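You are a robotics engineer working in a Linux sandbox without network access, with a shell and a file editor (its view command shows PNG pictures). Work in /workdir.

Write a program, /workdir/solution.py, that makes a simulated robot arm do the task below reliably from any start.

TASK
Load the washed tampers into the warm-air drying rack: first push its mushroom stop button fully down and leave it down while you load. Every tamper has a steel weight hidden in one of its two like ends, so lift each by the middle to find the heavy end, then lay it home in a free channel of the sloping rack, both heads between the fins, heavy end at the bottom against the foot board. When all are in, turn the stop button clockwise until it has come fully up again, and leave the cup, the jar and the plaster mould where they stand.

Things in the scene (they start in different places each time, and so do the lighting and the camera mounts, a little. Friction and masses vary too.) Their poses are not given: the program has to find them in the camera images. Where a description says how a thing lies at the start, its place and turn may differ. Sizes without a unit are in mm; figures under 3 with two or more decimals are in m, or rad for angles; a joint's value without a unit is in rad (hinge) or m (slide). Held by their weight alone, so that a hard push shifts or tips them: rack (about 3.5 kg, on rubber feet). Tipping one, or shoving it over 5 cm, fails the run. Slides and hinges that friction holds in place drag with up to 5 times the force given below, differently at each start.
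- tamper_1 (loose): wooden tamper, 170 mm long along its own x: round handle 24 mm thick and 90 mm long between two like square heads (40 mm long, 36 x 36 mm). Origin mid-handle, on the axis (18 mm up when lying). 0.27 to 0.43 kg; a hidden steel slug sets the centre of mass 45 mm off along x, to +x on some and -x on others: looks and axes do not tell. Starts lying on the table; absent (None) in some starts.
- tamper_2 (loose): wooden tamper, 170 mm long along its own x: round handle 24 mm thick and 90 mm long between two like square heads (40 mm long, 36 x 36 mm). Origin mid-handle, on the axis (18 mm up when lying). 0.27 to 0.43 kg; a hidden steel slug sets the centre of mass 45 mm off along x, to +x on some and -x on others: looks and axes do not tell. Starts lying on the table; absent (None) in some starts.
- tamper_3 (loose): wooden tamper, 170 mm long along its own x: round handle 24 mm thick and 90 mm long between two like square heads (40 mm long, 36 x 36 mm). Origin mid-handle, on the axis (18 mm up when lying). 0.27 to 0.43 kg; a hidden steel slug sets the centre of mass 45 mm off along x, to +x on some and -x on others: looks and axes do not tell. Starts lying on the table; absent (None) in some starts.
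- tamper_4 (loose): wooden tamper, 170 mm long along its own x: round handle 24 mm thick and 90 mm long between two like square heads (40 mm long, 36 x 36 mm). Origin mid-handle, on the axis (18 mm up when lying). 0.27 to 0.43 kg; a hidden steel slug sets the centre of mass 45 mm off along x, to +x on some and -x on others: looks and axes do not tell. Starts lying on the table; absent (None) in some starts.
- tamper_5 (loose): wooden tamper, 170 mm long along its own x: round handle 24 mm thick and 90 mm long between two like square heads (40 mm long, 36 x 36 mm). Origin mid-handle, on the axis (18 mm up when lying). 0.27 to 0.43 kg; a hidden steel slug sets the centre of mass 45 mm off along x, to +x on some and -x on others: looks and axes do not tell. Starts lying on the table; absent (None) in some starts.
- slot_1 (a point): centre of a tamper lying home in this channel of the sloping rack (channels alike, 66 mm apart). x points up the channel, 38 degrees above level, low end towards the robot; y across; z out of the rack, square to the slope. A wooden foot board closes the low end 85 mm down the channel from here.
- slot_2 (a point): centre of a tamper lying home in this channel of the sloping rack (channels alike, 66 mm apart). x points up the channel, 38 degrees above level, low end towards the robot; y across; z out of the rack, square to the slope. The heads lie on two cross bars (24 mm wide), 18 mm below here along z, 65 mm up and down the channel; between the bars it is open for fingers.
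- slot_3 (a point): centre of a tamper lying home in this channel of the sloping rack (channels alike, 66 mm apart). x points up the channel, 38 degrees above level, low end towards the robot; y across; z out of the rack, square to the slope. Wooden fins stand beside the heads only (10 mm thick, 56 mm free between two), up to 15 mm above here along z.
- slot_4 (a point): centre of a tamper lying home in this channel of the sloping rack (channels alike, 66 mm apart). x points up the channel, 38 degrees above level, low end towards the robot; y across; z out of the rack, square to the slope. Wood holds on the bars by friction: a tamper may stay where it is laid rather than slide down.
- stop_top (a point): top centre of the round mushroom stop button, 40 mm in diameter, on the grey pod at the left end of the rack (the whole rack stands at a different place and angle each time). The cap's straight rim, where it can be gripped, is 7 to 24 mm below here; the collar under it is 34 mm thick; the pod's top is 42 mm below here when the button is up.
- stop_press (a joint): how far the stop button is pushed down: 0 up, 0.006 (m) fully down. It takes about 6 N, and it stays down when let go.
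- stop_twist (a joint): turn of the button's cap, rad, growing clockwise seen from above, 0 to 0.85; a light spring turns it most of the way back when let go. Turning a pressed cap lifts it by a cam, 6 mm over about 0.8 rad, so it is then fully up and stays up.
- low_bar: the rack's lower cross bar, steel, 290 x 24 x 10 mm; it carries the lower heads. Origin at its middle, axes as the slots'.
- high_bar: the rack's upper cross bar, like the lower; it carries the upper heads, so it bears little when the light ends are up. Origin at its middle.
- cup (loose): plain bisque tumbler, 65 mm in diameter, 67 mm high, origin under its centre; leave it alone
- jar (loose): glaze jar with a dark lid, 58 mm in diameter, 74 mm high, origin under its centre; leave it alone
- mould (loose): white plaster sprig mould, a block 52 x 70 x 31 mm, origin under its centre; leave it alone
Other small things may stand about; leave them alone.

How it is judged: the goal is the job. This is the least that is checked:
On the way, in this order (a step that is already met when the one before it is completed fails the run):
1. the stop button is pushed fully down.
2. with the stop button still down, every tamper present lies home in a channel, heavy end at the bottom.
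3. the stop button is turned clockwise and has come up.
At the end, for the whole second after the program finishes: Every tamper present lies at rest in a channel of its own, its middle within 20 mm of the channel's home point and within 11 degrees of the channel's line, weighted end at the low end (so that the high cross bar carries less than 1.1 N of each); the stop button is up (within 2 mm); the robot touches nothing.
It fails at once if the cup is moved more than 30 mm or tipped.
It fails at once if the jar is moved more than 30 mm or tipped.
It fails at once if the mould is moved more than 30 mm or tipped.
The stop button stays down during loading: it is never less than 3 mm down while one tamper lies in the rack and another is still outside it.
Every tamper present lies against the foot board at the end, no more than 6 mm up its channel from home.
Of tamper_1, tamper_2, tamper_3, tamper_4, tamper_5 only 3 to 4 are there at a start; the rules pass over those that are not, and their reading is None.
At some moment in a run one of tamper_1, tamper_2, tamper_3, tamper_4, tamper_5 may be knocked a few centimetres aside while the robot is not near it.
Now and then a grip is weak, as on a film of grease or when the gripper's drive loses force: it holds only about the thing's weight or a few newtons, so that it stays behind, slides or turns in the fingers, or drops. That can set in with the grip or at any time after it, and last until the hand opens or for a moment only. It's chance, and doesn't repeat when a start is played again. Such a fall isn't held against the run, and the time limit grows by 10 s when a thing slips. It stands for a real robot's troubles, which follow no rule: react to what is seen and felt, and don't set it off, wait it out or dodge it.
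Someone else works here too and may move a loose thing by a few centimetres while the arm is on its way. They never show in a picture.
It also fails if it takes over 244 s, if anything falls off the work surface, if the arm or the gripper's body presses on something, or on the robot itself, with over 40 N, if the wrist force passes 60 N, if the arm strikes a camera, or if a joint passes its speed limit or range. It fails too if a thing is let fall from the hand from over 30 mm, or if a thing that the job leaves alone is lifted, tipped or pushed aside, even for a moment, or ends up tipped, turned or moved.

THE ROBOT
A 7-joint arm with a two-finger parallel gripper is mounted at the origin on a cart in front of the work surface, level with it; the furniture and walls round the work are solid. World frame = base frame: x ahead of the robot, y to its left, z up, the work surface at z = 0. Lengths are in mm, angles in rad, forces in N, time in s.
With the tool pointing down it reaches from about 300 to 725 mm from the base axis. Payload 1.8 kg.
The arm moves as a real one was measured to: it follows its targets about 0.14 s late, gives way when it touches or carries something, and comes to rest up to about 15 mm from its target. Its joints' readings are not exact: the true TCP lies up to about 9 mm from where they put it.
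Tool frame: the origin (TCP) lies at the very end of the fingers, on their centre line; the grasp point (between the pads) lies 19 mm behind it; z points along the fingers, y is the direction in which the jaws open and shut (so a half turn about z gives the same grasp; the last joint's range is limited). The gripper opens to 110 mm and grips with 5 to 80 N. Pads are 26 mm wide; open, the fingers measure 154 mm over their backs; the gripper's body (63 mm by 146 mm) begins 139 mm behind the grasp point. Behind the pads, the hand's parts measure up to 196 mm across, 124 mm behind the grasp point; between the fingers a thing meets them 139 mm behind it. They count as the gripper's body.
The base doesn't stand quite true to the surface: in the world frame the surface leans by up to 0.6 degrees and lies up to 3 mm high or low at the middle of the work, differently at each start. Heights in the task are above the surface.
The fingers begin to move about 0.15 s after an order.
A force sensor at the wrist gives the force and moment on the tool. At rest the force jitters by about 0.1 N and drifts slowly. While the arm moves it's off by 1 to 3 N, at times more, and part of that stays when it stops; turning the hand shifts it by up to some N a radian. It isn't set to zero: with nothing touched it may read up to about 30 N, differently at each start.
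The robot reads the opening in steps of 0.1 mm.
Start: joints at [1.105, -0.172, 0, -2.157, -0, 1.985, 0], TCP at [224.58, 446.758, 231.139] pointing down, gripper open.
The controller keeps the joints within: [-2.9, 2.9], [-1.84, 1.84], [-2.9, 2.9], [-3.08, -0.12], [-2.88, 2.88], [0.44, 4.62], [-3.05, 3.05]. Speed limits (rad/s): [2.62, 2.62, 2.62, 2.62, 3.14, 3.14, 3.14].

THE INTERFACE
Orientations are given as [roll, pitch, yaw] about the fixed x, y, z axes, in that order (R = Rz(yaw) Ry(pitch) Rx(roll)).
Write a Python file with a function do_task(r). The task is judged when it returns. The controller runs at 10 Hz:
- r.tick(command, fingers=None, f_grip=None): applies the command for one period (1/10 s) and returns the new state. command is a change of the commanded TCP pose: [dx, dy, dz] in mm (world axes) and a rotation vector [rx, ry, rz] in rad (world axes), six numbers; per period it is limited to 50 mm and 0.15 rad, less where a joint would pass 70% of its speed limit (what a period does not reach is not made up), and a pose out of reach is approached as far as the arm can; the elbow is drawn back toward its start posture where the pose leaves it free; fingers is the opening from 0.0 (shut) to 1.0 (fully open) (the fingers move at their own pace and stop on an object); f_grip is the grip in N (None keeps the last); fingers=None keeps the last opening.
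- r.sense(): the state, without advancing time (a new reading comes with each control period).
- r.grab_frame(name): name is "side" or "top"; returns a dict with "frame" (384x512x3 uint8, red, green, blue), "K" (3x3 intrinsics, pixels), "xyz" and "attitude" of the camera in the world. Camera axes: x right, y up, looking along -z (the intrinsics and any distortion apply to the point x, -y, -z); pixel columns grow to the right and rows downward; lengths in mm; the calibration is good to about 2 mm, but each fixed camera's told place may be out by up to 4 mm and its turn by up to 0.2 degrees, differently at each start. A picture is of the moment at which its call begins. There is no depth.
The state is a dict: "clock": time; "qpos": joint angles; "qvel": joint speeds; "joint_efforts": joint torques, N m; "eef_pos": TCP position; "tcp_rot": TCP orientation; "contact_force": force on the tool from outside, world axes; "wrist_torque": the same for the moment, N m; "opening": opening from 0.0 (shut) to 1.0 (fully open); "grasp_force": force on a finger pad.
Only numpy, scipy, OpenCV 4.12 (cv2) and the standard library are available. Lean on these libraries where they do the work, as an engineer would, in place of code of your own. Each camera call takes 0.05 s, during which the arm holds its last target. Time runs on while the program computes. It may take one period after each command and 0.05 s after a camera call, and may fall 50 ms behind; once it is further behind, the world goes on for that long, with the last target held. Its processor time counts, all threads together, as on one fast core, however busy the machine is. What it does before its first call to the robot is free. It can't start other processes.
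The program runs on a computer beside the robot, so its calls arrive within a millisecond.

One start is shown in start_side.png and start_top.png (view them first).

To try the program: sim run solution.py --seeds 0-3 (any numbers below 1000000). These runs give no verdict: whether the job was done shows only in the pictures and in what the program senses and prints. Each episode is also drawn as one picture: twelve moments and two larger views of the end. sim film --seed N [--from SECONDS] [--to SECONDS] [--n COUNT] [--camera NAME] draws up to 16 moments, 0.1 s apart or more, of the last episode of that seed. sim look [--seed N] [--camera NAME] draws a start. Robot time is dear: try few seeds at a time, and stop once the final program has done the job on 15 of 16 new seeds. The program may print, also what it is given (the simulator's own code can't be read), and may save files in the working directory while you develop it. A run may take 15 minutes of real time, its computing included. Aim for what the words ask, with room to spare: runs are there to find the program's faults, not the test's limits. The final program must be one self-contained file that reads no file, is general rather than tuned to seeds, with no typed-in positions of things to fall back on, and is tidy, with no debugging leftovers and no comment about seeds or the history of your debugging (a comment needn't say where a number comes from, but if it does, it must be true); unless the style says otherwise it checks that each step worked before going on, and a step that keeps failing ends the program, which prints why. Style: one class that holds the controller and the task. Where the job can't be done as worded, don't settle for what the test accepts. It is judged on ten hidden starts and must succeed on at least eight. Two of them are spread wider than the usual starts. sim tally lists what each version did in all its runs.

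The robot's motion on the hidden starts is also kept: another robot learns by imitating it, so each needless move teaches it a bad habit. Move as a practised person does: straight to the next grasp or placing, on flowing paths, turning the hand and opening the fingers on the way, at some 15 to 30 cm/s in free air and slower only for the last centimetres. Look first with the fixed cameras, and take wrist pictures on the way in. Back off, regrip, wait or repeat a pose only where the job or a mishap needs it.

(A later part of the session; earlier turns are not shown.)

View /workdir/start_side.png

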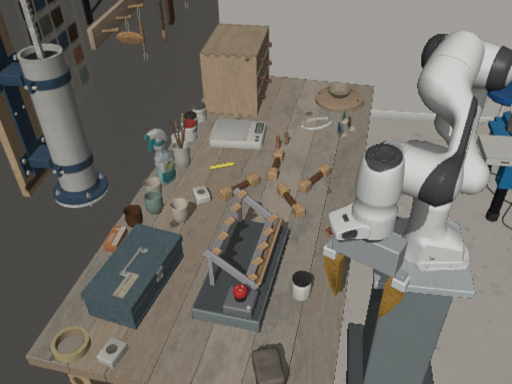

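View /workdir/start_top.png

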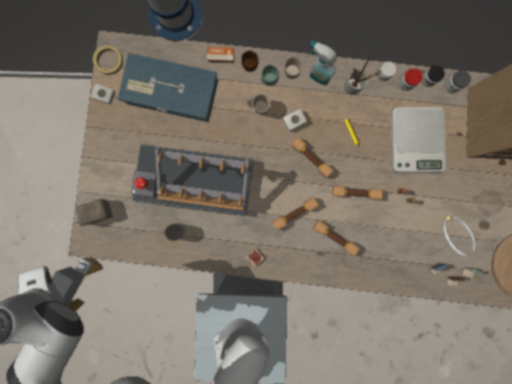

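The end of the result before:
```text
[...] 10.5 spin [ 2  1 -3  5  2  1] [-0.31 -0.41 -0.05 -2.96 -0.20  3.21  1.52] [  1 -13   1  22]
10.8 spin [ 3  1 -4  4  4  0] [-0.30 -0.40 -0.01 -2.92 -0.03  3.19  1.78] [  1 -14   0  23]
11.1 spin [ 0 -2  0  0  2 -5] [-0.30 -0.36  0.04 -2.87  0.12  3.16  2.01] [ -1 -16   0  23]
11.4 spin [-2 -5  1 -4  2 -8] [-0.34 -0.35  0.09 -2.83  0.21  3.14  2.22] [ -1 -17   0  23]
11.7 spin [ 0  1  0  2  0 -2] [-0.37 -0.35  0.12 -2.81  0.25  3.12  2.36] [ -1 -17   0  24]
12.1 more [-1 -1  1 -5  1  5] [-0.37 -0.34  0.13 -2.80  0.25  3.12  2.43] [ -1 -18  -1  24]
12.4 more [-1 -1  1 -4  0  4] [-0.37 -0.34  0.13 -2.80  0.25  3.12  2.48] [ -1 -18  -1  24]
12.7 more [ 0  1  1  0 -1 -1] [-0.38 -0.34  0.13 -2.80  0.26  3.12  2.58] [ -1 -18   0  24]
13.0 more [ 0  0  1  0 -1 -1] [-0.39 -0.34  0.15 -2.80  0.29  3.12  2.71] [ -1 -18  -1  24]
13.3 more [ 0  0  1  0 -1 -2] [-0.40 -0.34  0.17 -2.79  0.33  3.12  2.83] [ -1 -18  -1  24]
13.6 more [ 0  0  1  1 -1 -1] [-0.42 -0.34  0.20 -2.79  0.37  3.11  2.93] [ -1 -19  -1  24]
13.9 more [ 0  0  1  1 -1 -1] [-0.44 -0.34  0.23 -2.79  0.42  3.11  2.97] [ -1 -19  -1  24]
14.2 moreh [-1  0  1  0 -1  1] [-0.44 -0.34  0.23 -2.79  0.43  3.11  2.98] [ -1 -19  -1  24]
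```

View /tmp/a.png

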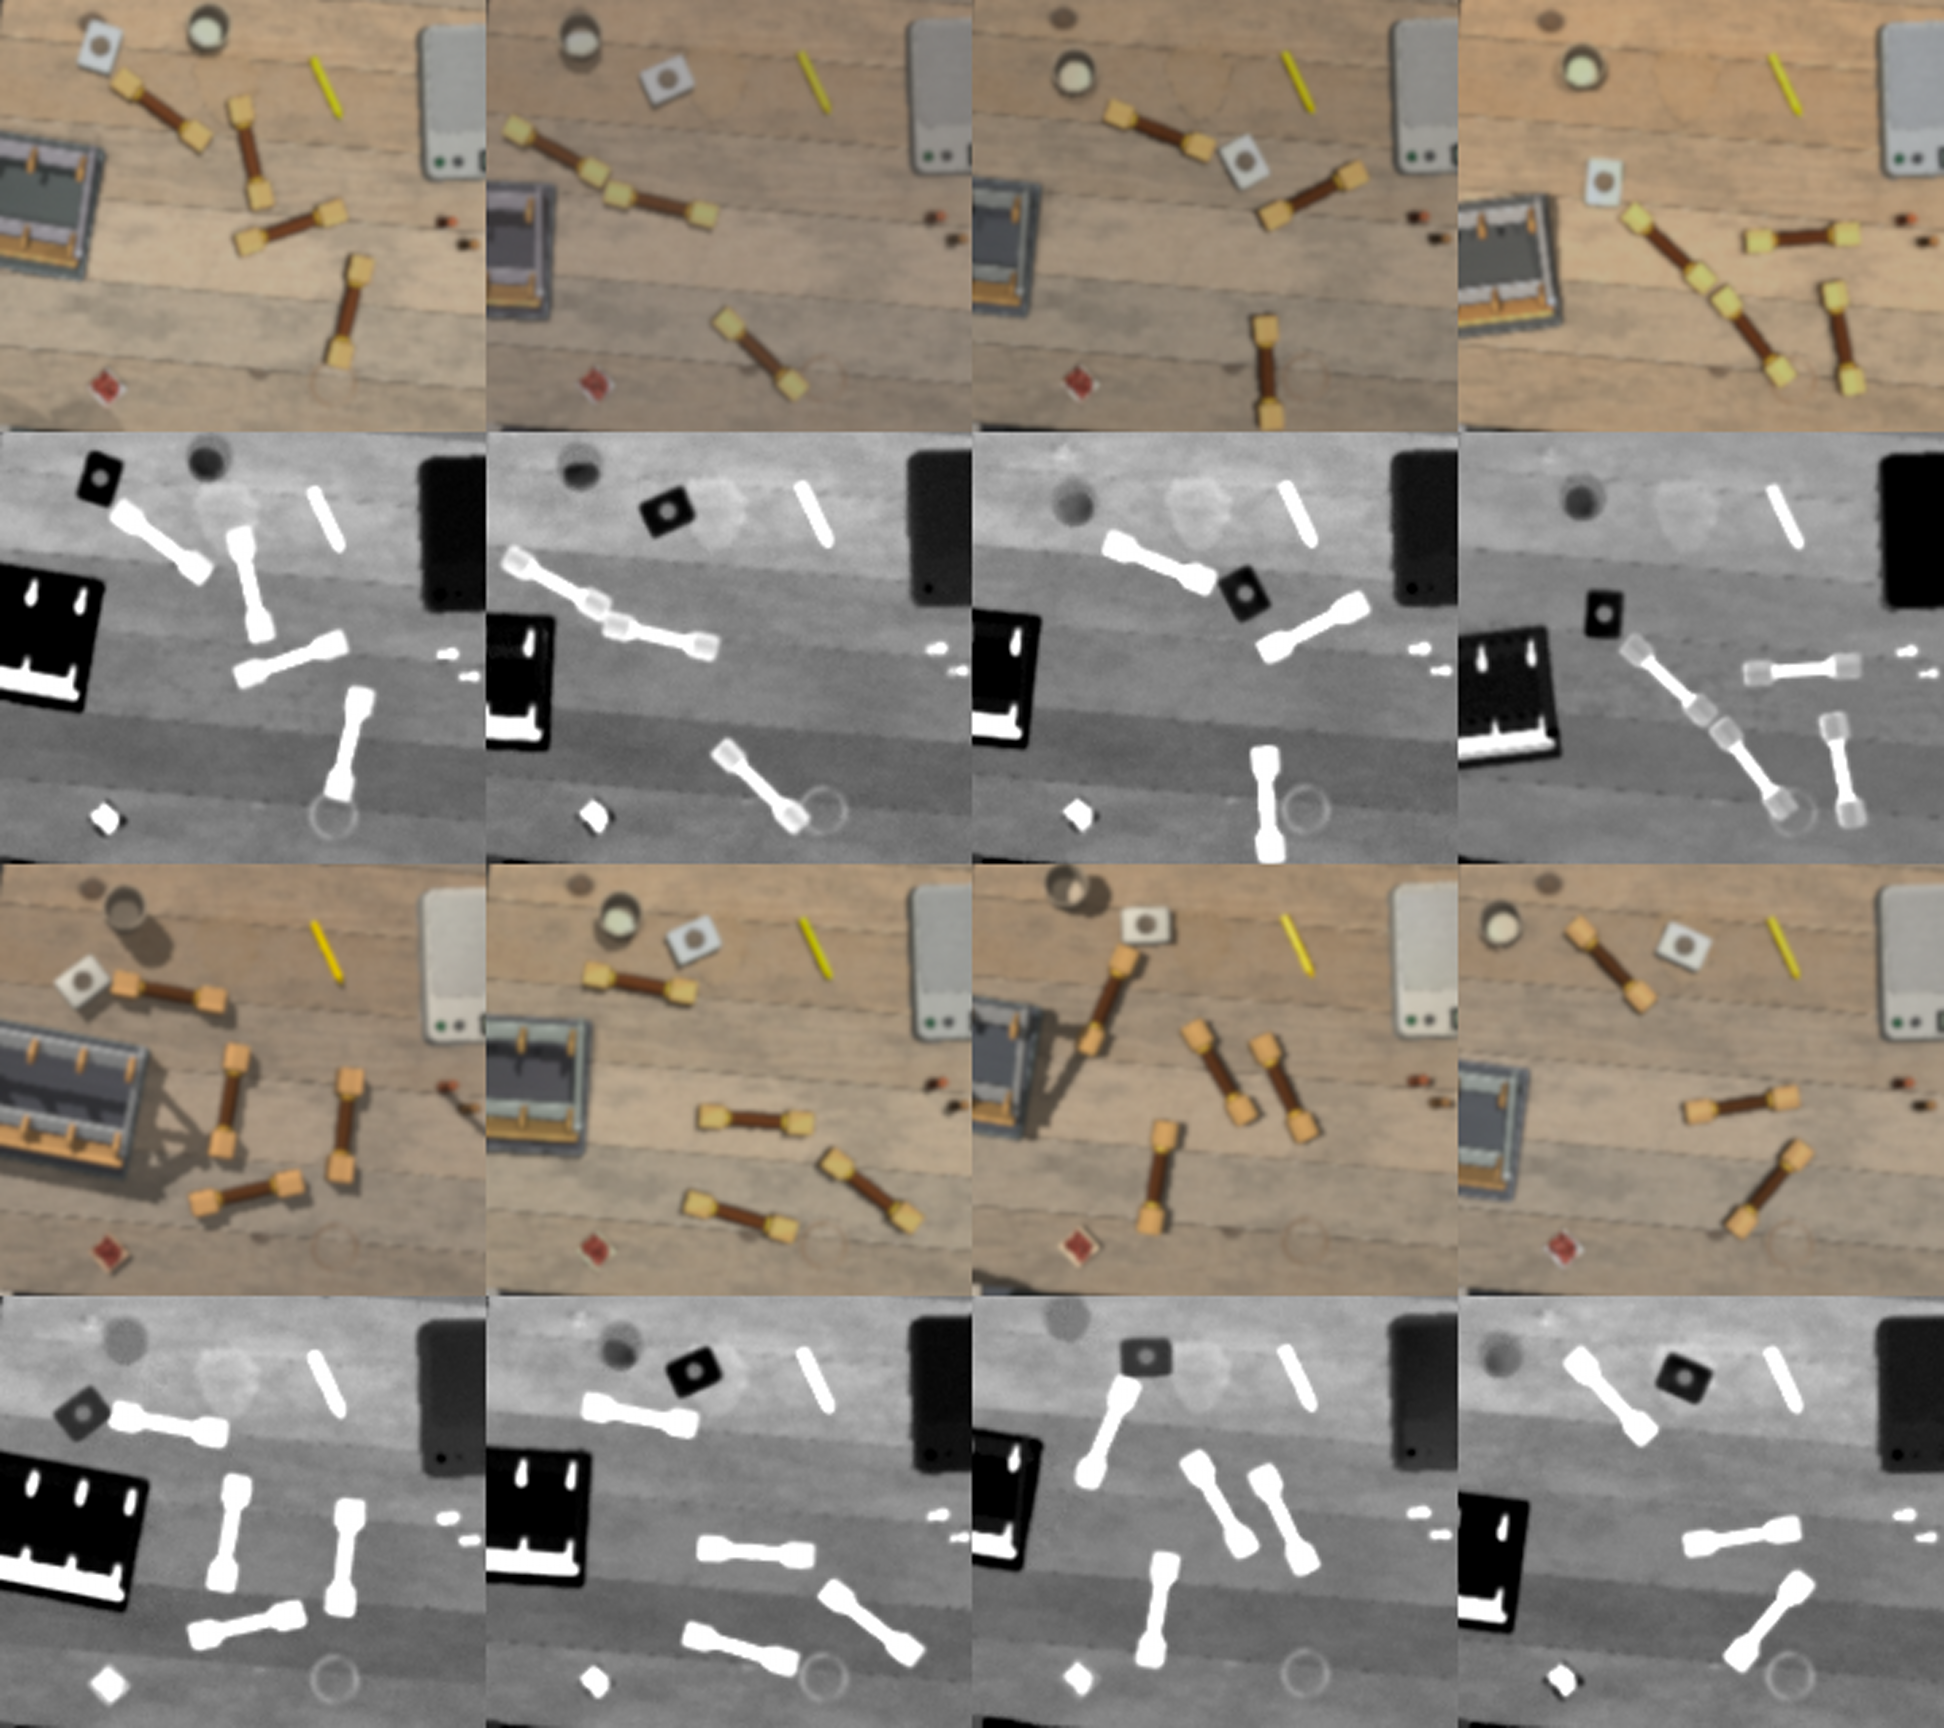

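```bash
cd /workdir; cat > solution.py <<'E'
"""Load the tampers into the drying rack, heavy end down, with the stop button held down.

Lengths are in mm, angles in rad, forces in N.  A hand pose is (x, y, z, swing_x, swing_y, yaw):
the tool points down, is turned by yaw (not wrapped, so it also says which way round the last
joint goes) and is then swung about a level axis.  Places are kept in the frame the cameras see;
the error of the arm's own readings is estimated from sightings of the fingers.
"""
from itertools import product
from types import SimpleNamespace

import cv2
import numpy as np
from scipy.interpolate import BSpline
from scipy.optimize import approx_fprime, least_squares
from scipy.spatial import cKDTree
from scipy.spatial.transform import Rotation

cv2.setNumThreads(1)

UP = np.array([0.0, 0.0, 1.0])
TOOL_DOWN = np.diag([1.0, -1.0, -1.0])

# Arm: modified Denavit-Hartenberg rows (a, d, sine of the twist), and its motion.
LINKS = [(0, 333, 0), (0, 0, -1), (0, 316, 1), (82.5, 0, 1), (-82.5, 384, -1), (0, 0, 1), (88, 0, 1)]
TOOL_LENGTH = 348.3
FOLDED_REACH = 200.0        # least distance from shoulder to wrist
FULL_OPENING = 110.0
PERIOD = 0.1
LAG = 0.14
SPEED = 280.0
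TURN_SPEED = 1.3
ACCELERATION = 650.0
CREEP = 35.0
HAND_MOMENT = 2260.0        # N mm that the hand's own weight adds per rad of tilt

# Rack: origin on the table under the middle of the four slots, x level along them, y to the left.
SLOPE = np.radians(38)
SLOT_HEIGHT = 134.0
CHANNELS = (99.0, 33.0, -33.0, -99.0)
BUTTON = np.array([-35.7, 200.0, 124.3])
BUTTON_TRAVEL = 6.0

# Gripping.
GRIP_FORCE = 70.0
GRIP_DEPTH = 15.0           # from the fingertips back to the handle's axis
AXIS_HEIGHT = 18.0
RELEASE_OPENING = 44.0
TRIES = 4

BLUR = {"top": 1.15, "side": 0.6}
SUBPIXELS = 4


# ---------------------------------------------------------------- geometry

def turn(vector):
    return Rotation.from_rotvec(vector).as_matrix()


def attitude(pose):
    return turn([pose[3], pose[4], 0]) @ turn(UP * pose[5]) @ TOOL_DOWN


def make_pose(position, rotation, near_yaw):
    """Pose of a tool frame, its yaw taken within half a turn of near_yaw."""
    axis = np.cross(-UP, rotation[:, 2])
    swing = axis / np.sinc(np.arccos(np.clip(-rotation[2, 2], -1, 1)) / np.pi)
    heading = turn(-swing) @ rotation[:, 0]
    yaw = near_yaw + wrap(np.arctan2(heading[1], heading[0]) - near_yaw)
    return np.r_[position, swing[:2], yaw]


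def shifted(pose, vector):
    return np.r_[pose[:3] + vector, pose[3:]]


def pose_change(start, end):
    spin = Rotation.from_matrix(attitude(end) @ attitude(start).T).as_rotvec()
    return np.r_[end[:3] - start[:3], spin]


def wrap(angle, period=2 * np.pi):
    return (angle + period / 2) % period - period / 2


def joint_frames(joints):
    """Origins and axes of the seven joints."""
    frame, origins, axes = np.eye(4), [], []
    for (a, d, twist), angle in zip(LINKS, joints):
        c, s, flat = np.cos(angle), np.sin(angle), 1 - abs(twist)
        frame = frame @ [[c, -s, 0, a], [s * flat, c * flat, -twist, -twist * d],
                         [s * twist, c * twist, flat, flat * d], [0, 0, 0, 1]]
        origins.append(frame[:3, 3])
        axes.append(frame[:3, 2])
    return np.array(origins), np.array(axes)


def wrist_reach(pose):
    """Distance from shoulder to wrist for a pose, with the elbow up."""
    axis = attitude(pose)[:, 2]
    flange = pose[:3] - TOOL_LENGTH * axis - LINKS[0][1] * UP
    along = flange @ axis
    return np.hypot(along, np.sqrt(flange @ flange - along ** 2) - LINKS[6][0])


# ---------------------------------------------------------------- shapes
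# A shape is a list of convex solids, each (material, corners).

def box(xs, ys, zs):
    return np.array(list(product(xs, ys, zs)), float)


def placed(shape, rotation, position):
    return [(material, corners @ rotation.T + position) for material, corners in shape]


def rings(sections):
    """Corners of a round solid about z, from (radius, z) pairs."""
    angles = np.arange(12) * np.pi / 6
    return np.array([(r * np.cos(a), r * np.sin(a), z) for r, z in sections for a in angles])


def hand_shape(opening):
    shape = [("body", box((-32, 32), (-73, 73), (-230, -158)))]
    for side in (-1, 1):
        inner = opening / 2
        cuts = [box((-half, half), (side * inner, side * (inner + thick)), (-back,))
                for back, half, thick in FINGER]
        shape += [("finger", np.vstack(pair)) for pair in zip(cuts, cuts[1:])]
        shape.append(("body", box((-16, 16), (side * (inner + 8), side * (inner + 43)), (-158, -FINGER[-1][0]))))
    return shape


def rack_shape():
    fins = [("wood", box((x - 9, x + 9), (y - 5, y + 5), (-18, 15)))
            for y in range(-132, 133, 66) for x in (-65, 65)]
    bars = [("steel", box((x - 12, x + 12), (-138, 138), (-28, -18))) for x in (-65, 65)]
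    right, left = [("steel", box((-87, 89), (y - 4, y + 4), (-26, -3))) for y in (-142, 142)]
    board = ("wood", box((-93, -85), (-144, 144), (-26, 20)))
    frame = placed([right, *bars, board, *fins, left], turn([0, -SLOPE, 0]), UP * SLOT_HEIGHT)
    return [("base", box((-101, 98), (-155, 245), (5, 40))), *frame, POD, ("cap", CAP + BUTTON)]


def scatter(shape, spacing):
    """Points filling the eight-cornered solids of a shape."""
    points = []
    for _, corners in shape:
        if len(corners) == 8:
            grid = corners.reshape(2, 2, 2, 3)
            for axis in range(3):
                first, last = np.take(grid, 0, axis), np.take(grid, 1, axis)
                count = int(np.linalg.norm(last - first, axis=-1).max() / spacing) + 2
                grid = np.linspace(first, last, count, axis=axis)
            corners = grid.reshape(-1, 3)
        points.append(corners)
    return np.vstack(points)


FINGER = ((0, 12, 3), (35, 13, 14), (115, 16, 40))      # distance from the tip, half width, thickness
POD = ("pod", box((-76, 4), (164, 239), (40, 79)))
CAP = rings(((20, -24), (20, -7), (13, -1.5)))
RACK = rack_shape()
TAMPER = [("handle", rings(((12, -43), (12, 43)))[:, ::-1]),
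          ("head", box((-85, -45), (-18, 18), (-18, 18))),
          ("head", box((45, 85), (-18, 18), (-18, 18)))]


# ---------------------------------------------------------------- pictures

def project(view, points):
    seen = (points - view.position) @ view.projection
    return seen[..., :2] / seen[..., 2:]


def tints(image):
    """Warmth, redness and brightness, each in units of about its scatter over one material.

    Warmth and redness hardly change in a shadow, and brightness counts for little."""
    red, green, blue = image[..., 0], image[..., 1], image[..., 2]
    total = red + green + blue + 12
    return np.stack([(red - blue) / total / 0.03, (red - green) / total / 0.025, np.log(total) / 0.4], -1)


def draw(view, shape, values, window=((0, 0), (512, 384)), scale=1):
    """Silhouettes of the solids, in their order, each filled with its material's value."""
    low, high = np.array(window)
    canvas = np.zeros((*(high - low)[::-1] * scale, np.size(next(iter(values.values())))), np.uint8)
    pixels = project(view, np.vstack([corners for _, corners in shape]))
    pixels = np.round(((pixels - low + 0.5) * scale - 0.5) * 16).astype(np.int32)
    start = 0
    for material, corners in shape:
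        outline = cv2.convexHull(pixels[start:start + len(corners)])
        cv2.fillConvexPoly(canvas, outline, values[material], cv2.LINE_8, 4)
        start += len(corners)
    return canvas


def silhouette(view, shape, margin=0):
    mask = draw(view, shape, {material: 1 for material, _ in shape})
    return cv2.dilate(mask, np.ones((2 * margin + 1,) * 2, np.uint8)) > 0


def far_first(view, shape):
    return sorted(shape, key=lambda solid: -np.sum((solid[1].mean(0) - view.position) ** 2))


def window_round(view, shape, margin):
    pixels = project(view, np.vstack([corners for _, corners in shape]))
    corners = np.clip([pixels.min(0) - margin, pixels.max(0) + margin + 1], 0, (512, 384)).astype(int)
    return corners, np.s_[corners[0, 1]:corners[1, 1], corners[0, 0]:corners[1, 0]]


def plan_view(view, height, cell=4.0):
    """The picture laid on a level plane within the arm's reach: places and their tints."""
    places = np.stack(np.meshgrid(np.arange(120, 880, cell), np.arange(-720, 640, cell), height,
                                  indexing="ij"), -1)[:, :, 0]
    pixels = project(view, places).astype(np.float32)
    image = cv2.remap(view.image, pixels, None, cv2.INTER_LINEAR, borderMode=cv2.BORDER_REPLICATE)
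    hidden = cv2.remap(view.arm.astype(np.uint8), pixels, None, cv2.INTER_NEAREST, borderValue=1) > 0
    return places, cv2.GaussianBlur(tints(image), (0, 0), 0.8), hidden


class RackLoader:
    """Controller and task."""

    def __init__(self, robot):
        self.robot = robot
        self.state = robot.sense()
        # Kalman filter on the first six joints' reading errors and a shift of the cameras' frame.
        self.errors = np.zeros(9)
        self.error_spread = np.diag(np.r_[[0.004] * 6, [3.5] * 3] ** 2)
        self.target = np.r_[self.state["eef_pos"], 0, 0, self.state["tcp_rot"][2]]
        self.history = [(self.state["clock"], self.target)]
        self.velocity = np.zeros(6)
        self.last_miss = np.zeros(6)
        self.preload = np.zeros(3)
        self.forces = [self.state["contact_force"]]
        self.camera_shift = {name: np.zeros(3) for name in BLUR}
        self.palette = {name: {} for name in BLUR}
        self.backdrop = {}
        self.rack_shape = []
        self.loaded = []
        self.lying = []

    # ------------------------------------------------------------ where the hand is

    def error_map(self):
        """How the filter's errors move the TCP in the present posture."""
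        origins, axes = joint_frames(self.state["qpos"])
        return np.c_[np.cross(axes, self.state["eef_pos"] - origins)[:6].T, np.eye(3)]

    def hand(self):
        rotation = Rotation.from_euler("xyz", self.state["tcp_rot"]).as_matrix()
        return make_pose(self.state["eef_pos"] + self.error_map() @ self.errors, rotation, self.target[5])

    def correct_hand(self, directions, distances, noise=1.0):
        """Take in that the hand is really further along the given directions than was thought."""
        rows = np.atleast_2d(directions) @ self.error_map()
        spread = self.error_spread + np.diag(np.r_[[0.0] * 6, [1.0] * 3])
        gain = spread @ rows.T @ np.linalg.inv(rows @ spread @ rows.T + noise ** 2 * np.eye(len(rows)))
        self.errors = self.errors + gain @ np.atleast_1d(distances)
        self.error_spread = spread - gain @ rows @ spread

    def opening(self):
        return self.state["opening"] * FULL_OPENING

    def resting_force(self):
        return np.mean(self.forces[-4:], axis=0)

    # ------------------------------------------------------------ motion

    def step(self, pose, opening=None, grip=None, yielding=None):
        """One period towards a pose, making up for the soft arm's sag and friction.

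        yielding lists the directions of a contact; along them, and in turning, nothing is made up."""
        times, poses = zip(*self.history)
        due = [np.interp(self.state["clock"] - LAG, times, column) for column in np.transpose(poses)]
        miss = pose_change(self.hand(), np.array(due))
        feedback = 0.3 * miss + 0.4 * (miss - self.last_miss)
        self.last_miss = miss
        if yielding is not None:
            feedback[3:] = 0
            for direction in yielding:
                feedback[:3] -= direction * (direction @ feedback[:3])
        relief = self.preload * min(1.0, 18.0 / (np.linalg.norm(self.preload) + 1e-9))
        self.preload = self.preload - relief
        command = pose_change(self.target, pose) + feedback - np.r_[relief, 0, 0, 0]
        fingers = None if opening is None else opening / FULL_OPENING
        self.state = self.robot.tick(command, fingers, grip)
        clock = self.state["clock"]
        self.history = self.history[-6:] + [(clock - PERIOD + 1e-3, self.target), (clock, pose)]
        self.forces = self.forces[-6:] + [self.state["contact_force"]]
        self.velocity = (pose - self.target) / PERIOD
        self.target = pose

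    def wait(self, periods, **orders):
        for _ in range(periods):
            self.step(self.target, **orders)

    def ease_off(self):
        """Start afresh from where a contact has stopped the hand, and let the pressure go."""
        position = self.hand()[:3]
        self.preload = self.target[:3] - position
        self.target = np.r_[position, self.target[3:]]
        self.history = [(self.state["clock"], self.target)]
        self.velocity = np.zeros(6)
        self.last_miss = np.zeros(6)

    @staticmethod
    def curve(poses, count):
        degree = min(2, len(poses) - 1)
        knots = np.r_[[0] * degree, np.linspace(0, 1, len(poses) - degree + 1), [1] * degree]
        return BSpline(knots, np.array(poses), degree)(np.linspace(0, 1, count))

    def travel(self, poses, end_speed=0.0, speed=SPEED, **orders):
        """Follow a smooth curve guided by the poses, yielding the distance left after each period."""
        def stride(change):
            turning = np.linalg.norm(change[..., 3:], axis=-1) * SPEED / TURN_SPEED
            return (np.linalg.norm(change[..., :3], axis=-1) ** 4 + turning ** 4) ** 0.25

        now = stride(self.velocity)
        lead = [self.target + self.velocity * 0.1] if now > 2 * CREEP else []
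        path = self.curve([self.target, *lead, *poses], 120)
        changes = np.diff(path, axis=0)
        lengths = stride(changes) + 1e-6
        along = np.r_[0, np.cumsum(lengths)]
        bends = np.linalg.norm(np.diff(changes[:, :3] / lengths[:, None], axis=0), axis=1) / lengths[1:]
        limits = np.r_[speed, np.clip(np.sqrt(1.5 * ACCELERATION / (bends + 1e-9)), CREEP, speed), end_speed]
        done = 0.0
        while done < along[-1]:
            ahead = along > done
            braking = ACCELERATION * PERIOD / 2
            allowed = np.sqrt((limits[ahead] + braking) ** 2 + 2 * ACCELERATION * (along[ahead] - done)) - braking
            now = max(min(now + ACCELERATION * PERIOD, allowed.min(), speed), 10.0)
            done += now * PERIOD
            reach = min(done, along[-1])
            self.step(np.array([np.interp(reach, along, column) for column in path.T]), **orders)
            yield along[-1] - reach

    def move(self, poses, **options):
        for _ in self.travel(poses, **options):
            pass

    def obstacles(self, *others):
        shape = self.rack_shape + [solid for channel in self.loaded for solid in self.home_shape(channel)]
        return cKDTree(np.vstack([scatter(shape, 14), *others]))

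    @staticmethod
    def clearance(tree, points, poses):
        cloud = np.vstack([points @ attitude(pose).T + pose[:3] for pose in poses])
        return min(tree.query(cloud, distance_upper_bound=40)[0].min(), 40)

    def route(self, goal, carried=(), least_rise=30.0, least_drop=50.0):
        """The lowest arch from here down on to the goal that clears the rack and the things on the table."""
        tree = self.obstacles()
        points = scatter(hand_shape(max(self.opening(), 60 * (not carried))) + list(carried), 45)
        room = min(28, 0.9 * min(self.clearance(tree, points, [pose]) for pose in (self.target, goal)))
        rise = max(least_rise, 150 - self.target[2])
        drop = max(least_drop, 150 - goal[2])
        for more_rise, more_drop in sorted(product((0, 45, 90, 150), repeat=2), key=sum):
            poses = [shifted(self.target, UP * (rise + more_rise)), shifted(goal, UP * (drop + more_drop)), goal]
            if self.clearance(tree, points, self.curve([self.target, *poses], 24)[1:-1]) >= room:
                break
        return poses

    # ------------------------------------------------------------ seeing

    def look(self, name):
        """A picture, with where the hand was in it and the pixels the arm may cover."""
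        frame = self.robot.grab_frame(name)
        axes = Rotation.from_euler("xyz", frame["attitude"]).as_matrix() @ TOOL_DOWN
        view = SimpleNamespace(name=name, image=frame["frame"].astype(np.float32),
                               position=frame["xyz"] + self.camera_shift[name], axes=axes,
                               projection=axes @ np.transpose(frame["K"]),
                               hand=self.hand(), opening=self.opening())
        origins, _ = joint_frames(self.state["qpos"])
        chain = [*origins[[0, 2, 3, 4, 6]], view.hand[:3] - 250 * attitude(view.hand)[:, 2]]
        ball = rings(((60, -70), (92, 0), (60, 70)))
        view.links = silhouette(view, [("arm", np.vstack([ball + a, ball + b])) for a, b in zip(chain, chain[1:])])
        view.arm = view.links | silhouette(view, placed(hand_shape(view.opening), attitude(view.hand), view.hand[:3]), 4)
        return view

    def look_round(self):
        """Both pictures, taken while the hand is still; they renew the backdrops."""
        views = [self.look(name) for name in BLUR]
        for view in views:
            known = self.backdrop.get(view.name, view.image)
            self.backdrop[view.name] = np.where(view.arm[..., None], known, view.image)
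        return views

    def fit(self, views, shape_at, spread, framed=None, hidden=None, learn=(), on_backdrop=False, rounds=1):
        """Parameters, starting from zero, for which the drawn shape best matches the pictures.

        shape_at(view, parameters) gives the shape; spread says how far each parameter may plausibly
        go; framed(shape) picks the solids that the compared window is laid round; hidden(view)
        masks pixels; learn names the materials whose colours are taken from these pictures.
        Also returns, for each view, the share of each material's pixels that show its colour."""
        parameters = np.zeros(len(spread))
        panes = []
        for view in views:
            shape = shape_at(view, parameters)
            window, cut = window_round(view, framed(shape) if framed else shape, 6)
            usable = ~hidden(view)[cut] if hidden else np.ones(view.image[cut].shape[:2], bool)
            if usable.sum() > 100:
                image = cv2.GaussianBlur(view.image[cut], (0, 0), 0.6)
                behind = cv2.GaussianBlur(self.backdrop[view.name][cut], (0, 0), 0.6) if on_backdrop else None
                panes.append(SimpleNamespace(view=view, window=window, image=image, behind=behind, usable=usable,
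                                             seen=tints(image), palette=self.palette[view.name]))
        if not panes:
            return parameters, {}

        def regions(pane):
            shape = shape_at(pane.view, parameters)
            numbers = {material: k + 1 for k, material in enumerate(dict(shape))}
            labels = draw(pane.view, shape, numbers, pane.window)[..., 0]
            for material, number in {"table": 0, **numbers}.items():
                region = (labels == number) & pane.usable
                core = cv2.erode(region.astype(np.uint8), np.ones((3, 3), np.uint8)) > 0
                yield material, core if core.sum() >= 8 else region

        def residuals(values):
            rows = [values / spread * 0.7]
            for pane in panes:
                colours = {material: (*colour, 255) for material, colour in pane.palette.items()}
                drawn = draw(pane.view, shape_at(pane.view, values), colours, pane.window, SUBPIXELS)
                drawn = cv2.resize(drawn, pane.usable.shape[::-1], interpolation=cv2.INTER_AREA)
                drawn = cv2.GaussianBlur(drawn.astype(np.float32), (0, 0), np.hypot(BLUR[pane.view.name], 0.6))
                behind = pane.behind if on_backdrop else np.float32(pane.palette["table"])
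                image = drawn[..., :3] + (1 - drawn[..., 3:] / 255) * behind
                rows.append((tints(image) - pane.seen).reshape(-1, 3)[pane.compared].ravel())
            return np.concatenate(rows)

        for _ in range(rounds):
            for pane in panes:
                for material, region in regions(pane):
                    if region.any() and (material in learn or material not in pane.palette):
                        pane.palette[material] = np.median(pane.image[region], axis=0).tolist()
                    pane.palette.setdefault(material, [128.0] * 3)
                    if material == "table":
                        depth = cv2.distanceTransform(region.astype(np.uint8), cv2.DIST_L1, 3)
                        pane.compared = np.flatnonzero(pane.usable & (depth < 6))
            steps = np.divide(spread, 7)
            parameters = least_squares(residuals, parameters, lambda values: approx_fprime(values, residuals, steps),
                                       x_scale=spread, loss="soft_l1", max_nfev=7, ftol=2e-3).x
        shares = {}
        for pane in panes:
            shares[pane.view.name] = {
                material: np.mean(np.linalg.norm((pane.seen[region] - tints(np.float32(pane.palette[material])))[:, :2], axis=1) < 2.2)
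                for material, region in regions(pane) if material != "table" and region.sum() >= 8}
        return parameters, shares

    def find_rack(self, views):
        """Place the rack by its red cap and wooden board, and make the two cameras agree on it."""
        places, tint, hidden = plan_view(views[0], BUTTON[2] - 8)
        count, _, stats, centres = cv2.connectedComponentsWithStats(((tint[..., 1] > 11) & ~hidden).astype(np.uint8))
        warmth = tints(views[0].image)[..., 0]
        board = np.array([(-75, y, 85) for y in range(-130, 131, 20)])
        base = np.array([(x, y, 40) for x in (0, 20) for y in range(-130, 231, 40)])
        guesses = []
        for k, yaw in product(range(1, count), np.arange(-1.2, 1.2, 0.02)):
            if 30 < stats[k, cv2.CC_STAT_AREA] < 200:
                origin = (places[round(centres[k, 1]), round(centres[k, 0])] - turn(UP * yaw) @ BUTTON) * (1, 1, 0)
                wood, grey = [cv2.remap(warmth, project(views[0], points @ turn(UP * yaw).T + origin)[None].astype(np.float32),
                                        None, cv2.INTER_LINEAR).mean() for points in (board, base)]
                guesses.append((wood - 2 * grey, yaw, *origin[:2]))
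        if not guesses or max(guesses)[0] < 3:
            raise RuntimeError("the rack is not to be seen")
        guess = np.array(max(guesses)[1:])

        def shape_at(_, change):
            yaw, x, y = guess + change
            return placed(RACK, turn(UP * yaw), (x, y, 0))

        fits = [guess + self.fit([view], shape_at, (0.05, 10, 10), hidden=lambda v: v.arm,
                                 learn=("table", *dict(RACK)), rounds=2)[0] for view in views]
        self.rack_yaw, x, y = np.mean(fits, axis=0)
        origin, rotation = np.array([x, y, 0]), turn(UP * self.rack_yaw)
        for view, result in zip(views, fits):
            self.camera_shift[view.name] = origin - np.r_[result[1:], 0]
            view.position = view.position + self.camera_shift[view.name]
        self.rack_shape = placed(RACK, rotation, origin)
        self.button = origin + rotation @ BUTTON
        self.slot_axes = rotation @ turn([0, -SLOPE, 0])
        self.homes = [origin + rotation @ (0, across, SLOT_HEIGHT) for across in CHANNELS]

    def home_shape(self, channel, shift=(0, 0, 0)):
        return placed(TAMPER, self.slot_axes, self.homes[channel] + self.slot_axes @ shift)

    def cap_height(self, view):
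        """Height of the button's cap in a side picture, from where the rack's model has it."""
        def shape_at(_, change):
            return [*self.rack_shape[:-1], ("cap", self.rack_shape[-1][1] + (change[0], 0, change[1]))]

        change, _ = self.fit([view], shape_at, (7, 7), framed=lambda shape: shape[-1:],
                             hidden=lambda v: v.arm, learn=("cap", "pod"), rounds=2)
        return change[1]

    def spot_tampers(self, view):
        """Rough (x, y, yaw) of the tampers on the table: a red-brown bar between two pale, warm heads."""
        places, tint, hidden = plan_view(view, AXIS_HEIGHT + 4)
        cell = places[1, 0, 0] - places[0, 0, 0]
        inside = np.hypot(places[..., 0], places[..., 1]) < 830
        reddish = tint[..., 1] > np.median(tint[::4, ::4, 1]) + 2.2
        cells = np.argwhere(inside & reddish & ~hidden)
        yaws = np.arange(36) * np.pi / 36

        def sample(points):
            offsets = np.array([complex(*point) for point in points])[:, None] * np.exp(1j * yaws) / cell
            rows = np.clip(cells[:, 0, None] + np.round(offsets.real).astype(int)[:, None], 0, tint.shape[0] - 1)
            columns = np.clip(cells[:, 1, None] + np.round(offsets.imag).astype(int)[:, None], 0, tint.shape[1] - 1)
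            return tint[rows, columns]

        handle = sample([(-18, 0), (0, 0), (18, 0)])
        heads = sample(product((-74, -60, 60, 74), (-6, 6)))
        beside = sample(product((-12, 12), (-34, 34))).mean(0)
        score = np.minimum.reduce([(handle[..., 1].min(0) - np.maximum(heads[..., 1].max(0), beside[..., 1])) / 1.5,
                                   (heads[..., 2].min(0) - handle[..., 2].max(0)) / 0.5,
                                   (heads[..., 0].min(0) - beside[..., 0] + 0.5) / 1.0])
        found = []
        for k in np.argsort(-score.max(1, initial=-1)):
            place = places[tuple(cells[k])][:2]
            if score[k].max() < 1:
                break
            if all(np.linalg.norm(place - other[:2]) > 35 for other in found):
                found.append(np.r_[place, AXIS_HEIGHT, yaws[score[k].argmax()]])
        return [spot for spot in found if not self.over_rack(spot)]

    def over_rack(self, place):
        x, y, _ = turn(-UP * self.rack_yaw) @ (place[:3] - np.mean(self.homes, axis=0))
        return abs(x) < 100 and -155 < y < 245

    @staticmethod
    def lying_shape(spot):
        return placed(TAMPER, turn(UP * spot[3]), spot[:3])

    def refine_tamper(self, views, spot, learn=()):
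        """Exact (x, y, z, yaw) of a tamper on the table, or None if the pictures show none there."""
        others = [solid for other in self.lying if np.linalg.norm(other[:2] - spot[:2]) > 45
                  for solid in self.lying_shape(other)]
        loaded = [solid for channel in self.loaded for solid in self.home_shape(channel)]

        def hidden(view):
            return view.arm | silhouette(view, self.rack_shape + loaded + others, 1)

        free = np.array([1, 1, len(views) > 1, 1])
        change, shares = self.fit(views, lambda view, change: far_first(view, self.lying_shape(spot + change * free)),
                                  (10, 10, 7, 0.15), hidden=hidden, learn=("table", *learn))
        if any(min(share.get("head", 1), share.get("handle", 1)) < 0.45 for share in shares.values() if len(views) == 1):
            return None
        return spot + change * free

    def sight_fingers(self, view):
        """Correct the hand's place, across the line of sight, from one picture of the fingers."""
        ray = view.hand[:3] - view.position
        across = np.linalg.svd(ray[None])[2][1:]
        shape = far_first(view, placed(hand_shape(view.opening), attitude(view.hand), view.hand[:3]))
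        tips = [("", box((-14, 14), (-view.opening / 2 - 15, view.opening / 2 + 15), (-50, 0)))]
        tips = placed(tips, attitude(view.hand), view.hand[:3])
        change, shares = self.fit([view], lambda _, change: placed(shape, np.eye(3), change @ across), (10, 10),
                                  framed=lambda _: tips, learn=("finger",), on_backdrop=True)
        if shares.get(view.name, {}).get("finger", 0) > 0.6 and np.linalg.norm(change) < 22:
            self.correct_hand(across, change, 1.2)

    def sight_load(self, views, hold):
        """How the tamper sits in the fingers, or None if it is not seen there; corrects the hand's place."""
        def hold_at(change):
            return SimpleNamespace(axes=turn([0, change[5], 0]) @ hold.axes,
                                   centre=hold.centre + (change[3], 0, change[4]))

        def shape_at(view, change):
            held = hold_at(change)
            shape = hand_shape(view.opening + 3) + placed(TAMPER, held.axes, held.centre)
            return far_first(view, placed(shape, attitude(view.hand), view.hand[:3] + change[:3]))

        change, shares = self.fit(views, shape_at, (10, 10, 10, 10, 10, 0.15), on_backdrop=True, learn=("finger",),
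                                  framed=lambda shape: [solid for solid in shape if solid[0] == "head"])
        if len(shares) < 2 or any(share.get("head", 0) < 0.6 for share in shares.values()):
            return None
        self.correct_hand(np.eye(3), change[:3], 0.7)
        return hold_at(change)

    def survey(self):
        """Find the tampers on the table, and the other things that the fingers must keep clear of."""
        self.views = self.look_round()
        self.lying = self.spot_tampers(self.views[0])

    # ------------------------------------------------------------ the stop button

    def press_button(self):
        yaw = np.arctan2(self.button[1], self.button[0])
        top = np.r_[self.button, 0, 0, yaw]
        for _ in range(TRIES):
            sighted = False
            for left in self.travel(self.route(shifted(top, 16 * UP), least_rise=0), CREEP, opening=0, grip=40):
                if left < 30 and not sighted:
                    self.sight_fingers(self.look("side"))
                    sighted = True
            self.wait(1)
            rest = self.resting_force()
            while self.state["contact_force"][2] - rest[2] < 3.5 and self.target[2] > top[2] - 25:
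                self.step(shifted(self.target, -UP * CREEP * PERIOD))
            touch = self.hand()[2]
            if abs(top[2] - touch) < 12:
                self.correct_hand(UP, top[2] - touch, 1.5)
                if self.push_home(rest):
                    self.ease_off()
                    return
            self.ease_off()
            self.move([shifted(top, 50 * UP)])
        raise RuntimeError("the stop button would not go down")

    def push_home(self, rest):
        """Press until the button has gone its travel and stands against a rising force."""
        start, trace = self.hand()[2], []
        for _ in range(30):
            self.step(shifted(self.target, -7 * UP), yielding=[UP])
            force = self.state["contact_force"][2] - rest[2]
            depth = start - self.hand()[2] - 0.05 * force
            trace.append((depth, force))
            stalled = any(depth - before < 0.4 and force - earlier > 4 for before, earlier in trace[-4:])
            if depth > BUTTON_TRAVEL + 6:
                return False
            if (stalled and depth > BUTTON_TRAVEL - 1.5) or force > 40:
                return depth > BUTTON_TRAVEL - 3
        return False

    def release_button(self):
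        twist = 0.98
        azimuth = np.arctan2(self.button[1], self.button[0])
        yaws = self.rack_yaw + twist / 2 + np.pi / 2 * np.arange(-2, 3)
        yaws = [yaw for yaw in yaws if -2.7 < azimuth - yaw < 2.7 - twist]
        for _ in range(TRIES):
            yaw = min(yaws, key=lambda yaw: abs(yaw - self.target[5]))
            rim = np.r_[self.button - (BUTTON_TRAVEL + 21) * UP, 0, 0, yaw]
            sighted = False
            for left in self.travel(self.route(shifted(rim, 45 * UP), least_drop=40), 3 * CREEP, opening=66):
                if left < 25 and not sighted:
                    self.sight_fingers(self.look("side"))
                    sighted = True
            if self.lower(rim):
                self.close(30)
                if self.opening() > 30:
                    turned = self.target + (0, 0, BUTTON_TRAVEL, 0, 0, -twist)
                    self.move([turned], speed=0.8 * SPEED, yielding=np.eye(3))
                    self.wait(2, yielding=np.eye(3))
                self.wait(3, opening=66, yielding=np.eye(3))
            self.ease_off()
            self.move([shifted(self.target, 85 * UP)])
            self.wait(1)
            if self.cap_height(self.look("side")) > self.cap_up - 2:
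                return
        raise RuntimeError("the stop button would not come up")

    # ------------------------------------------------------------ picking up

    def lower(self, goal):
        """Bring the open fingers straight down round a thing; False if they land on something early."""
        rest = self.resting_force()
        self.unloaded = []
        approach = attitude(goal)[:, 2]

        def steps():
            yield from self.travel([shifted(goal, -6 * approach)], CREEP, 4 * CREEP)
            yield from self.travel([goal], 0, CREEP)
            self.wait(1)
            yield 0

        for _ in steps():
            left = (goal - self.hand())[:3] @ approach
            if (rest - self.state["contact_force"]) @ approach > (6 if left > 8 else 4):
                self.ease_off()
                return left < 8
            self.unloaded.append(self.moment())
        return True

    def close(self, grip):
        self.wait(3, opening=0, grip=grip, yielding=np.eye(3))
        for _ in range(4):
            if self.state["grasp_force"] > 0.6 * grip:
                break
            self.wait(1, yielding=np.eye(3))

    def moment(self, weight=0.0):
        """The wrist's moment without the part that comes of the hand's tilt."""
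        axis = attitude(self.hand())[:, 2]
        return 1000 * self.state["wrist_torque"] - (HAND_MOMENT + 330 * weight) * np.cross(UP, axis)

    def holding(self):
        return 14 < self.opening() < 28

    def choose_grasp(self, spot, lean=0.0):
        """Pose and opening for a tamper's handle that keep the hand clear of its neighbours.

        lean tips the hand about the jaws' axis, its back towards the end the yaw points at."""
        others = [scatter(self.lying_shape(other), 14) for other in self.lying
                  if np.linalg.norm(other[:2] - spot[:2]) > 30]
        tree = self.obstacles(*others)
        axes = turn(UP * spot[3])
        # Of the two ways round, take the one from which neither end is over half a turn from its channel.
        middle = self.rack_yaw + (np.pi / 2 if self.flips_left else -np.pi / 2)
        yaw = middle + wrap(spot[3] - middle, np.pi)
        best = None
        for roll, slide, opening in product((0, 0.08, -0.08, 0.16, -0.16), (0, 10, -10), (56, 46)):
            rotation = turn(axes[:, 1] * lean) @ turn(axes[:, 0] * roll) @ turn(UP * yaw) @ TOOL_DOWN
            depth = GRIP_DEPTH - abs(roll) * opening / 2 - 9 * abs(lean)
            pose = make_pose(spot[:3] + slide * axes[:, 0] + depth * rotation[:, 2], rotation, yaw)
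            room = self.clearance(tree, scatter(hand_shape(opening), 22), [pose, shifted(pose, 25 * UP)])
            worth = min(room, 20) - 35 * abs(roll) - 0.2 * abs(slide) - 0.4 * (56 - opening)
            if best is None or worth > best.worth:
                best = SimpleNamespace(pose=pose, opening=opening, worth=worth)
            if worth == 20:
                break
        return best

    def reach_for(self, spot):
        """Travel to just above a tamper, watching it on the way; its place and grasp, or None if lost."""
        for _ in range(TRIES):
            grasp = self.choose_grasp(spot)
            above = shifted(grasp.pose, 45 * UP)
            checks = [230, 110, 25]
            for left in self.travel(self.route(above), 3 * CREEP, opening=grasp.opening):
                if not checks or left > checks[0]:
                    continue
                checks = [distance for distance in checks if distance < left]
                view = self.look("side")
                if not checks:
                    self.sight_fingers(view)
                seen = self.refine_tamper([view], spot)
                if seen is None or np.linalg.norm((seen - spot) * (1, 1, 0, 65)) > 9:
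                    nearby = sorted(self.spot_tampers(view), key=lambda other: np.linalg.norm(other[:2] - spot[:2]))
                    if seen is None and nearby and np.linalg.norm(nearby[0][:2] - spot[:2]) < 90:
                        seen = self.refine_tamper([view], np.r_[nearby[0][:2], spot[2], nearby[0][3]])
                    if seen is None:
                        return None
                    self.lying = [other for other in self.lying if np.linalg.norm(other[:2] - spot[:2]) > 30]
                    spot = seen
                    break
            else:
                return spot, grasp
        return None

    def lift(self, spot):
        """Lift the gripped tamper and feel its heavy end; how it is held (x towards the light end) or None."""
        rest, unloaded = self.resting_force(), np.median(self.unloaded[-5:], axis=0)
        start = self.hand()
        rotation = attitude(start)
        axes = turn(UP * spot[3])
        off_centre = (spot[:3] - start[:3]) @ axes[:, 0]
        self.ease_off()
        moments = []
        for _ in self.travel([shifted(self.target, 75 * UP)], 4 * CREEP, 4 * CREEP):
            if self.hand()[2] > start[2] + 8:
                moments.append(self.moment(3.4))
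        if not self.holding() or not moments:
            return None
        lever = (np.mean(moments, axis=0) - unloaded) @ axes[:, 1] / 3.4 - off_centre
        if lever > 0:
            axes = axes @ turn(UP * np.pi)
        centre = rotation.T @ (spot[:3] - start[:3]) * (1, 0, 1)
        across = rotation.T @ axes
        aligned = turn([0, 0, -wrap(np.arctan2(across[1, 0], across[0, 0]), np.pi)])
        return SimpleNamespace(axes=aligned @ across, centre=centre)

    # ------------------------------------------------------------ laying in the rack

    def laying_pose(self, channel, hold, along=0.0, above=0.0):
        """Pose that holds the tamper a way up its channel and out of the rack."""
        rotation = self.slot_axes @ hold.axes.T
        position = self.homes[channel] + self.slot_axes @ (along, 0, above) - rotation @ hold.centre
        return make_pose(position, rotation, self.rack_yaw + (np.pi / 2 if self.flips_left else -np.pi / 2))

    def carry(self, channel, hold):
        """Bring the tamper over its channel; how it then sits in the fingers, or None if it has slipped."""
        hover = self.laying_pose(channel, hold, 36, 56)
        views = []
        for left in self.travel(self.route(hover, placed(TAMPER, hold.axes, hold.centre), least_drop=35), CREEP):
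            if not self.holding():
                return None
            if left < 30 and len(views) < 2:
                views.append(self.look(list(BLUR)[len(views)]))
        if len(views) < 2:
            views.append(self.look("side"))
        return self.sight_load(views, hold)

    def seat(self, channel, hold):
        """Lower the tamper into the corner of foot board and bars until both push back."""
        up_channel, out = self.slot_axes[:, 0], self.slot_axes[:, 2]
        home = self.laying_pose(channel, hold)
        self.move([self.laying_pose(channel, hold, 7, 13)], end_speed=CREEP, speed=2.5 * CREEP)
        rest = self.resting_force()
        touched = set()
        for _ in range(30):
            force = self.state["contact_force"] - rest
            gap = self.hand()[:3] - home[:3]
            push = np.zeros(3)
            for k, (direction, firm) in enumerate(((up_channel, 5.0), (out, 6.0))):
                if force @ direction > 2.5 or gap @ direction < 1:
                    touched.add(k)
                if force @ direction < firm + 5 * (gap @ direction > 3.5):
                    push -= direction * 3.0
            if not push.any() or np.linalg.norm(force) > 22 or not self.holding():
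                break
            self.step(shifted(self.target, push), yielding=[(up_channel, out)[k] for k in touched] or None)
        return gap @ up_channel < 6 and gap @ out < 8

    def let_go(self):
        """Open in the channel, look over the table meanwhile, and draw the fingers out."""
        self.wait(2, opening=RELEASE_OPENING, yielding=np.eye(3))
        self.ease_off()
        self.wait(1, yielding=np.eye(3))
        self.survey()

    # ------------------------------------------------------------ the job

    def load_one(self, spot, channel):
        home = self.homes[channel]
        self.flips_left = np.arctan2(home[1], home[0]) > self.rack_yaw
        spot = self.refine_tamper(self.views, spot)
        reached = self.reach_for(spot)
        if reached is None:
            return False
        spot, grasp = reached
        if not self.lower(grasp.pose):
            return False
        self.look_round()
        self.close(GRIP_FORCE)
        hold = self.lift(spot)
        if hold is None:
            return False
        hold = self.carry(channel, hold)
        if hold is None:
            return False
        if not self.seat(channel, hold):
            return False
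        self.loaded.append(channel)
        self.let_go()
        out = self.slot_axes[:, 2]
        self.move([shifted(self.target, 30 * out + 18 * self.slot_axes[:, 0])], end_speed=4 * CREEP)
        return True

    def run(self):
        views = self.look_round()
        self.find_rack(views)
        self.cap_up = self.cap_height(views[1])
        self.lying = self.spot_tampers(views[0])
        if not self.lying:
            raise RuntimeError("no tamper is to be seen")
        self.lying = [self.refine_tamper(views, spot, ("head", "handle")) for spot in self.lying]
        count = len(self.lying)
        self.press_button()
        self.wait(1, yielding=[UP])
        self.survey()
        for channel in range(count):
            spot = min(self.lying, key=lambda spot: np.linalg.norm(spot[:2] - self.homes[-1][:2]))
            if not self.load_one(spot, channel):
                raise RuntimeError("failed")
        self.release_button()


def do_task(r):
    try:
        RackLoader(r).run()
    except RuntimeError as trouble:
        print("Stopped:", trouble)
E
cat > dev/offline.py <<'E'
import sys,time,json;sys.path.insert(0,'/workdir')
from c import *
import solution as S
np.set_printoptions(suppress=True,precision=2,linewidth=200)
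class Fake:
    def __init__(s,state,top,side): s.s=state;s.f=dict(top=top,side=side)
    def sense(s): return s.s
    def grab_frame(s,n): return s.f[n]
def start(i):
    d=load(i);L=S.RackLoader(Fake(d['s'],d['top'][0],d['side'][0]));v=L.look_round();L.find_rack(v);return L,v
if __name__=='__main__':
  G,P=json.load(open('rack.json'));P=np.array(P).reshape(20,2,4)
  for i in range(20):
    t=time.process_time();L,v=start(i);t1=time.process_time()
    o=np.mean(L.homes,0)[:2];cap=L.cap_height(v[1]);t2=time.process_time()
    L.lying=L.spot_tampers(v[0]);t3=time.process_time();sp=L.spot_tampers(v[1]);t4=time.process_time()
    ly=[L.refine_tamper(v,s,('head','handle')) for s in L.lying];t5=time.process_time()
    print(i,o-P[i].mean(0)[:2],round(L.rack_yaw*150-P[i,:,2].mean(),1),L.camera_shift['side'][:2]*2-(P[i,0]-P[i,1])[:2],'cap %.1f'%cap,len(ly),len(sp),np.array(ly)[:,2],np.diff([t,t1,t2,t3,t4,t5]))
    L.lying=ly
    print('    ',[None if (q:=L.refine_tamper(v[1:],s)) is None else round(float(np.linalg.norm((q-s)*(1,1,0,65))),1) for s in ly],[round(float(np.linalg.norm((a-b)*(1,1,0,65))),1) for a,b in zip(ly,L.spot_tampers(v[0]))])
E
cd dev; export OMP_NUM_THREADS=1 OPENBLAS_NUM_THREADS=1; python3 offline.py
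```

```text
0 [0.6 0.2] 0.3 [0.08 1.57] cap -1.0 4 4 [12.99 12.11 13.39  8.52] [0.35 0.01 0.05 0.03 0.16]
     [3.0, 1.7, 1.3, 3.0] [4.7, 6.1, 6.0, 2.6]
1 [0.35 0.49] 0.1 [-0.01  0.2 ] cap -1.1 4 4 [18.3  20.64 19.18 19.01] [0.26 0.02 0.04 0.03 0.14]
     [0.9, 1.0, 0.6, 0.7] [1.4, 1.5, 7.4, 9.4]
2 [0.32 0.52] 0.1 [-0.15  0.56] cap -0.7 4 3 [ 7.62  9.13  9.07 11.63] [0.3  0.02 0.04 0.02 0.15]
     [None, None, None, 0.0] [7.2, 11.9, 10.1, 2.9]
3 [0.39 0.53] 0.4 [-0.45 -0.14] cap -1.5 4 4 [19.82 19.9  19.78 18.15] [0.22 0.01 0.02 0.01 0.07]
     [0.0, 1.5, 1.7, 1.4] [2.5, 9.0, 3.3, 3.4]
4 [ 0.58 -0.28] 0.3 [-0.93  1.47] cap -0.8 4 3 [18.58 16.06 14.03 17.28] [0.17 0.01 0.02 0.01 0.07]
     [1.9, 2.9, 4.0, 0.6] [4.1, 7.9, 1.0, 5.5]
5 [0.2  0.15] 0.2 [0.13 1.42] cap -0.9 4 3 [11.84 11.62 11.5  15.56] [0.16 0.01 0.01 0.01 0.08]
     [None, None, None, None] [6.7, 5.6, 6.5, 7.5]
6 [0.67 0.69] 0.2 [-0.9   1.15] cap -1.1 3 3 [15.64 17.   16.77] [0.29 0.01 0.02 0.02 0.12]
     [0.0, 0.0, 1.5] [4.2, 3.3, 8.2]
7 [0.38 0.15] 0.2 [-0.92  1.14] cap -1.4 3 2 [15.89 13.79 16.1 ] [0.28 0.02 0.02 0.01 0.05]
     [None, None, 0.5] [3.8, 7.8, 2.6]
8 [0.12 0.07] -0.0 [-0.11  0.97] cap -1.1 4 3 [21.1  19.75 19.75 20.55] [0.16 0.01 0.01 0.01 0.08]
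     [1.4, 0.7, 1.4, 0.0] [11.9, 10.3, 5.1, 9.2]
9 [ 0.8  -0.12] 0.0 [0.33 1.84] cap 0.3 3 3 [21.04 19.83 22.7 ] [0.18 0.01 0.02 0.01 0.05]
     [5.4, 5.9, 6.8] [4.3, 12.6, 2.9]
10 [ 0.34 -0.55] 0.1 [0.05 1.75] cap -0.2 3 2 [15.06 15.24 16.82] [0.16 0.01 0.02 0.01 0.06]
     [3.2, 0.2, 0.9] [7.5, 12.7, 9.3]
11 [1.39 0.39] 0.3 [-0.59 -1.05] cap -0.8 4 2 [18.62 18.6  17.76 21.49] [0.18 0.01 0.03 0.01 0.08]
     [1.7, 1.7, 3.0, 1.7] [6.7, 14.6, 2.8, 11.2]
12 [0.44 0.3 ] 0.4 [-0.98  0.89] cap -2.2 3 3 [21.62 20.1  23.3 ] [0.18 0.01 0.02 0.01 0.06]
     [1.7, 2.5, 2.6] [9.1, 10.7, 6.4]
13 [0.66 0.32] 0.1 [-0.61  0.65] cap -0.6 3 2 [15.07 16.5  17.83] [0.19 0.01 0.02 0.01 0.07]
     [1.0, 1.2, 0.5] [6.3, 4.5, 12.9]
14 [-1.31 -0.02] -0.3 [-0.9  0.5] cap -1.8 3 3 [18.48 18.44 16.52] [0.27 0.02 0.02 0.02 0.11]
     [0.6, 0.9, 1.3] [7.8, 3.7, 9.2]
15 [0.36 0.18] -0.1 [-0.34  1.81] cap -1.0 3 3 [14.96 11.02 12.81] [0.31 0.01 0.02 0.02 0.11]
     [None, None, None] [3.4, 4.0, 4.9]
16 [ 1.03 -0.02] 0.3 [-0.38  0.79] cap -1.9 4 4 [21.91 20.88 21.91 20.57] [0.27 0.02 0.02 0.02 0.13]
     [1.7, 0.7, 1.7, 0.4] [4.8, 7.5, 6.3, 2.4]
17 [0.81 0.59] 0.2 [-1.45  1.2 ] cap -1.7 3 3 [16.95 17.03 15.1 ] [0.31 0.02 0.03 0.02 0.1 ]
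     [0.9, 1.1, 0.8] [9.6, 12.7, 16.3]
18 [-0.22  0.54] 0.3 [ 0.11 -0.24] cap -1.2 4 4 [15.48 14.79 16.86 16.27] [0.31 0.01 0.01 0.01 0.07]
     [0.9, 0.0, 1.8, 0.1] [9.3, 7.2, 6.8, 8.6]
19 [-0.16  0.45] 0.2 [0.28 0.56] cap -1.0 3 3 [14.36 14.55 15.14] [0.16 0.01 0.02 0.01 0.07]
     [0.8, 0.7, 1.2] [5.4, 4.0, 11.4]
```

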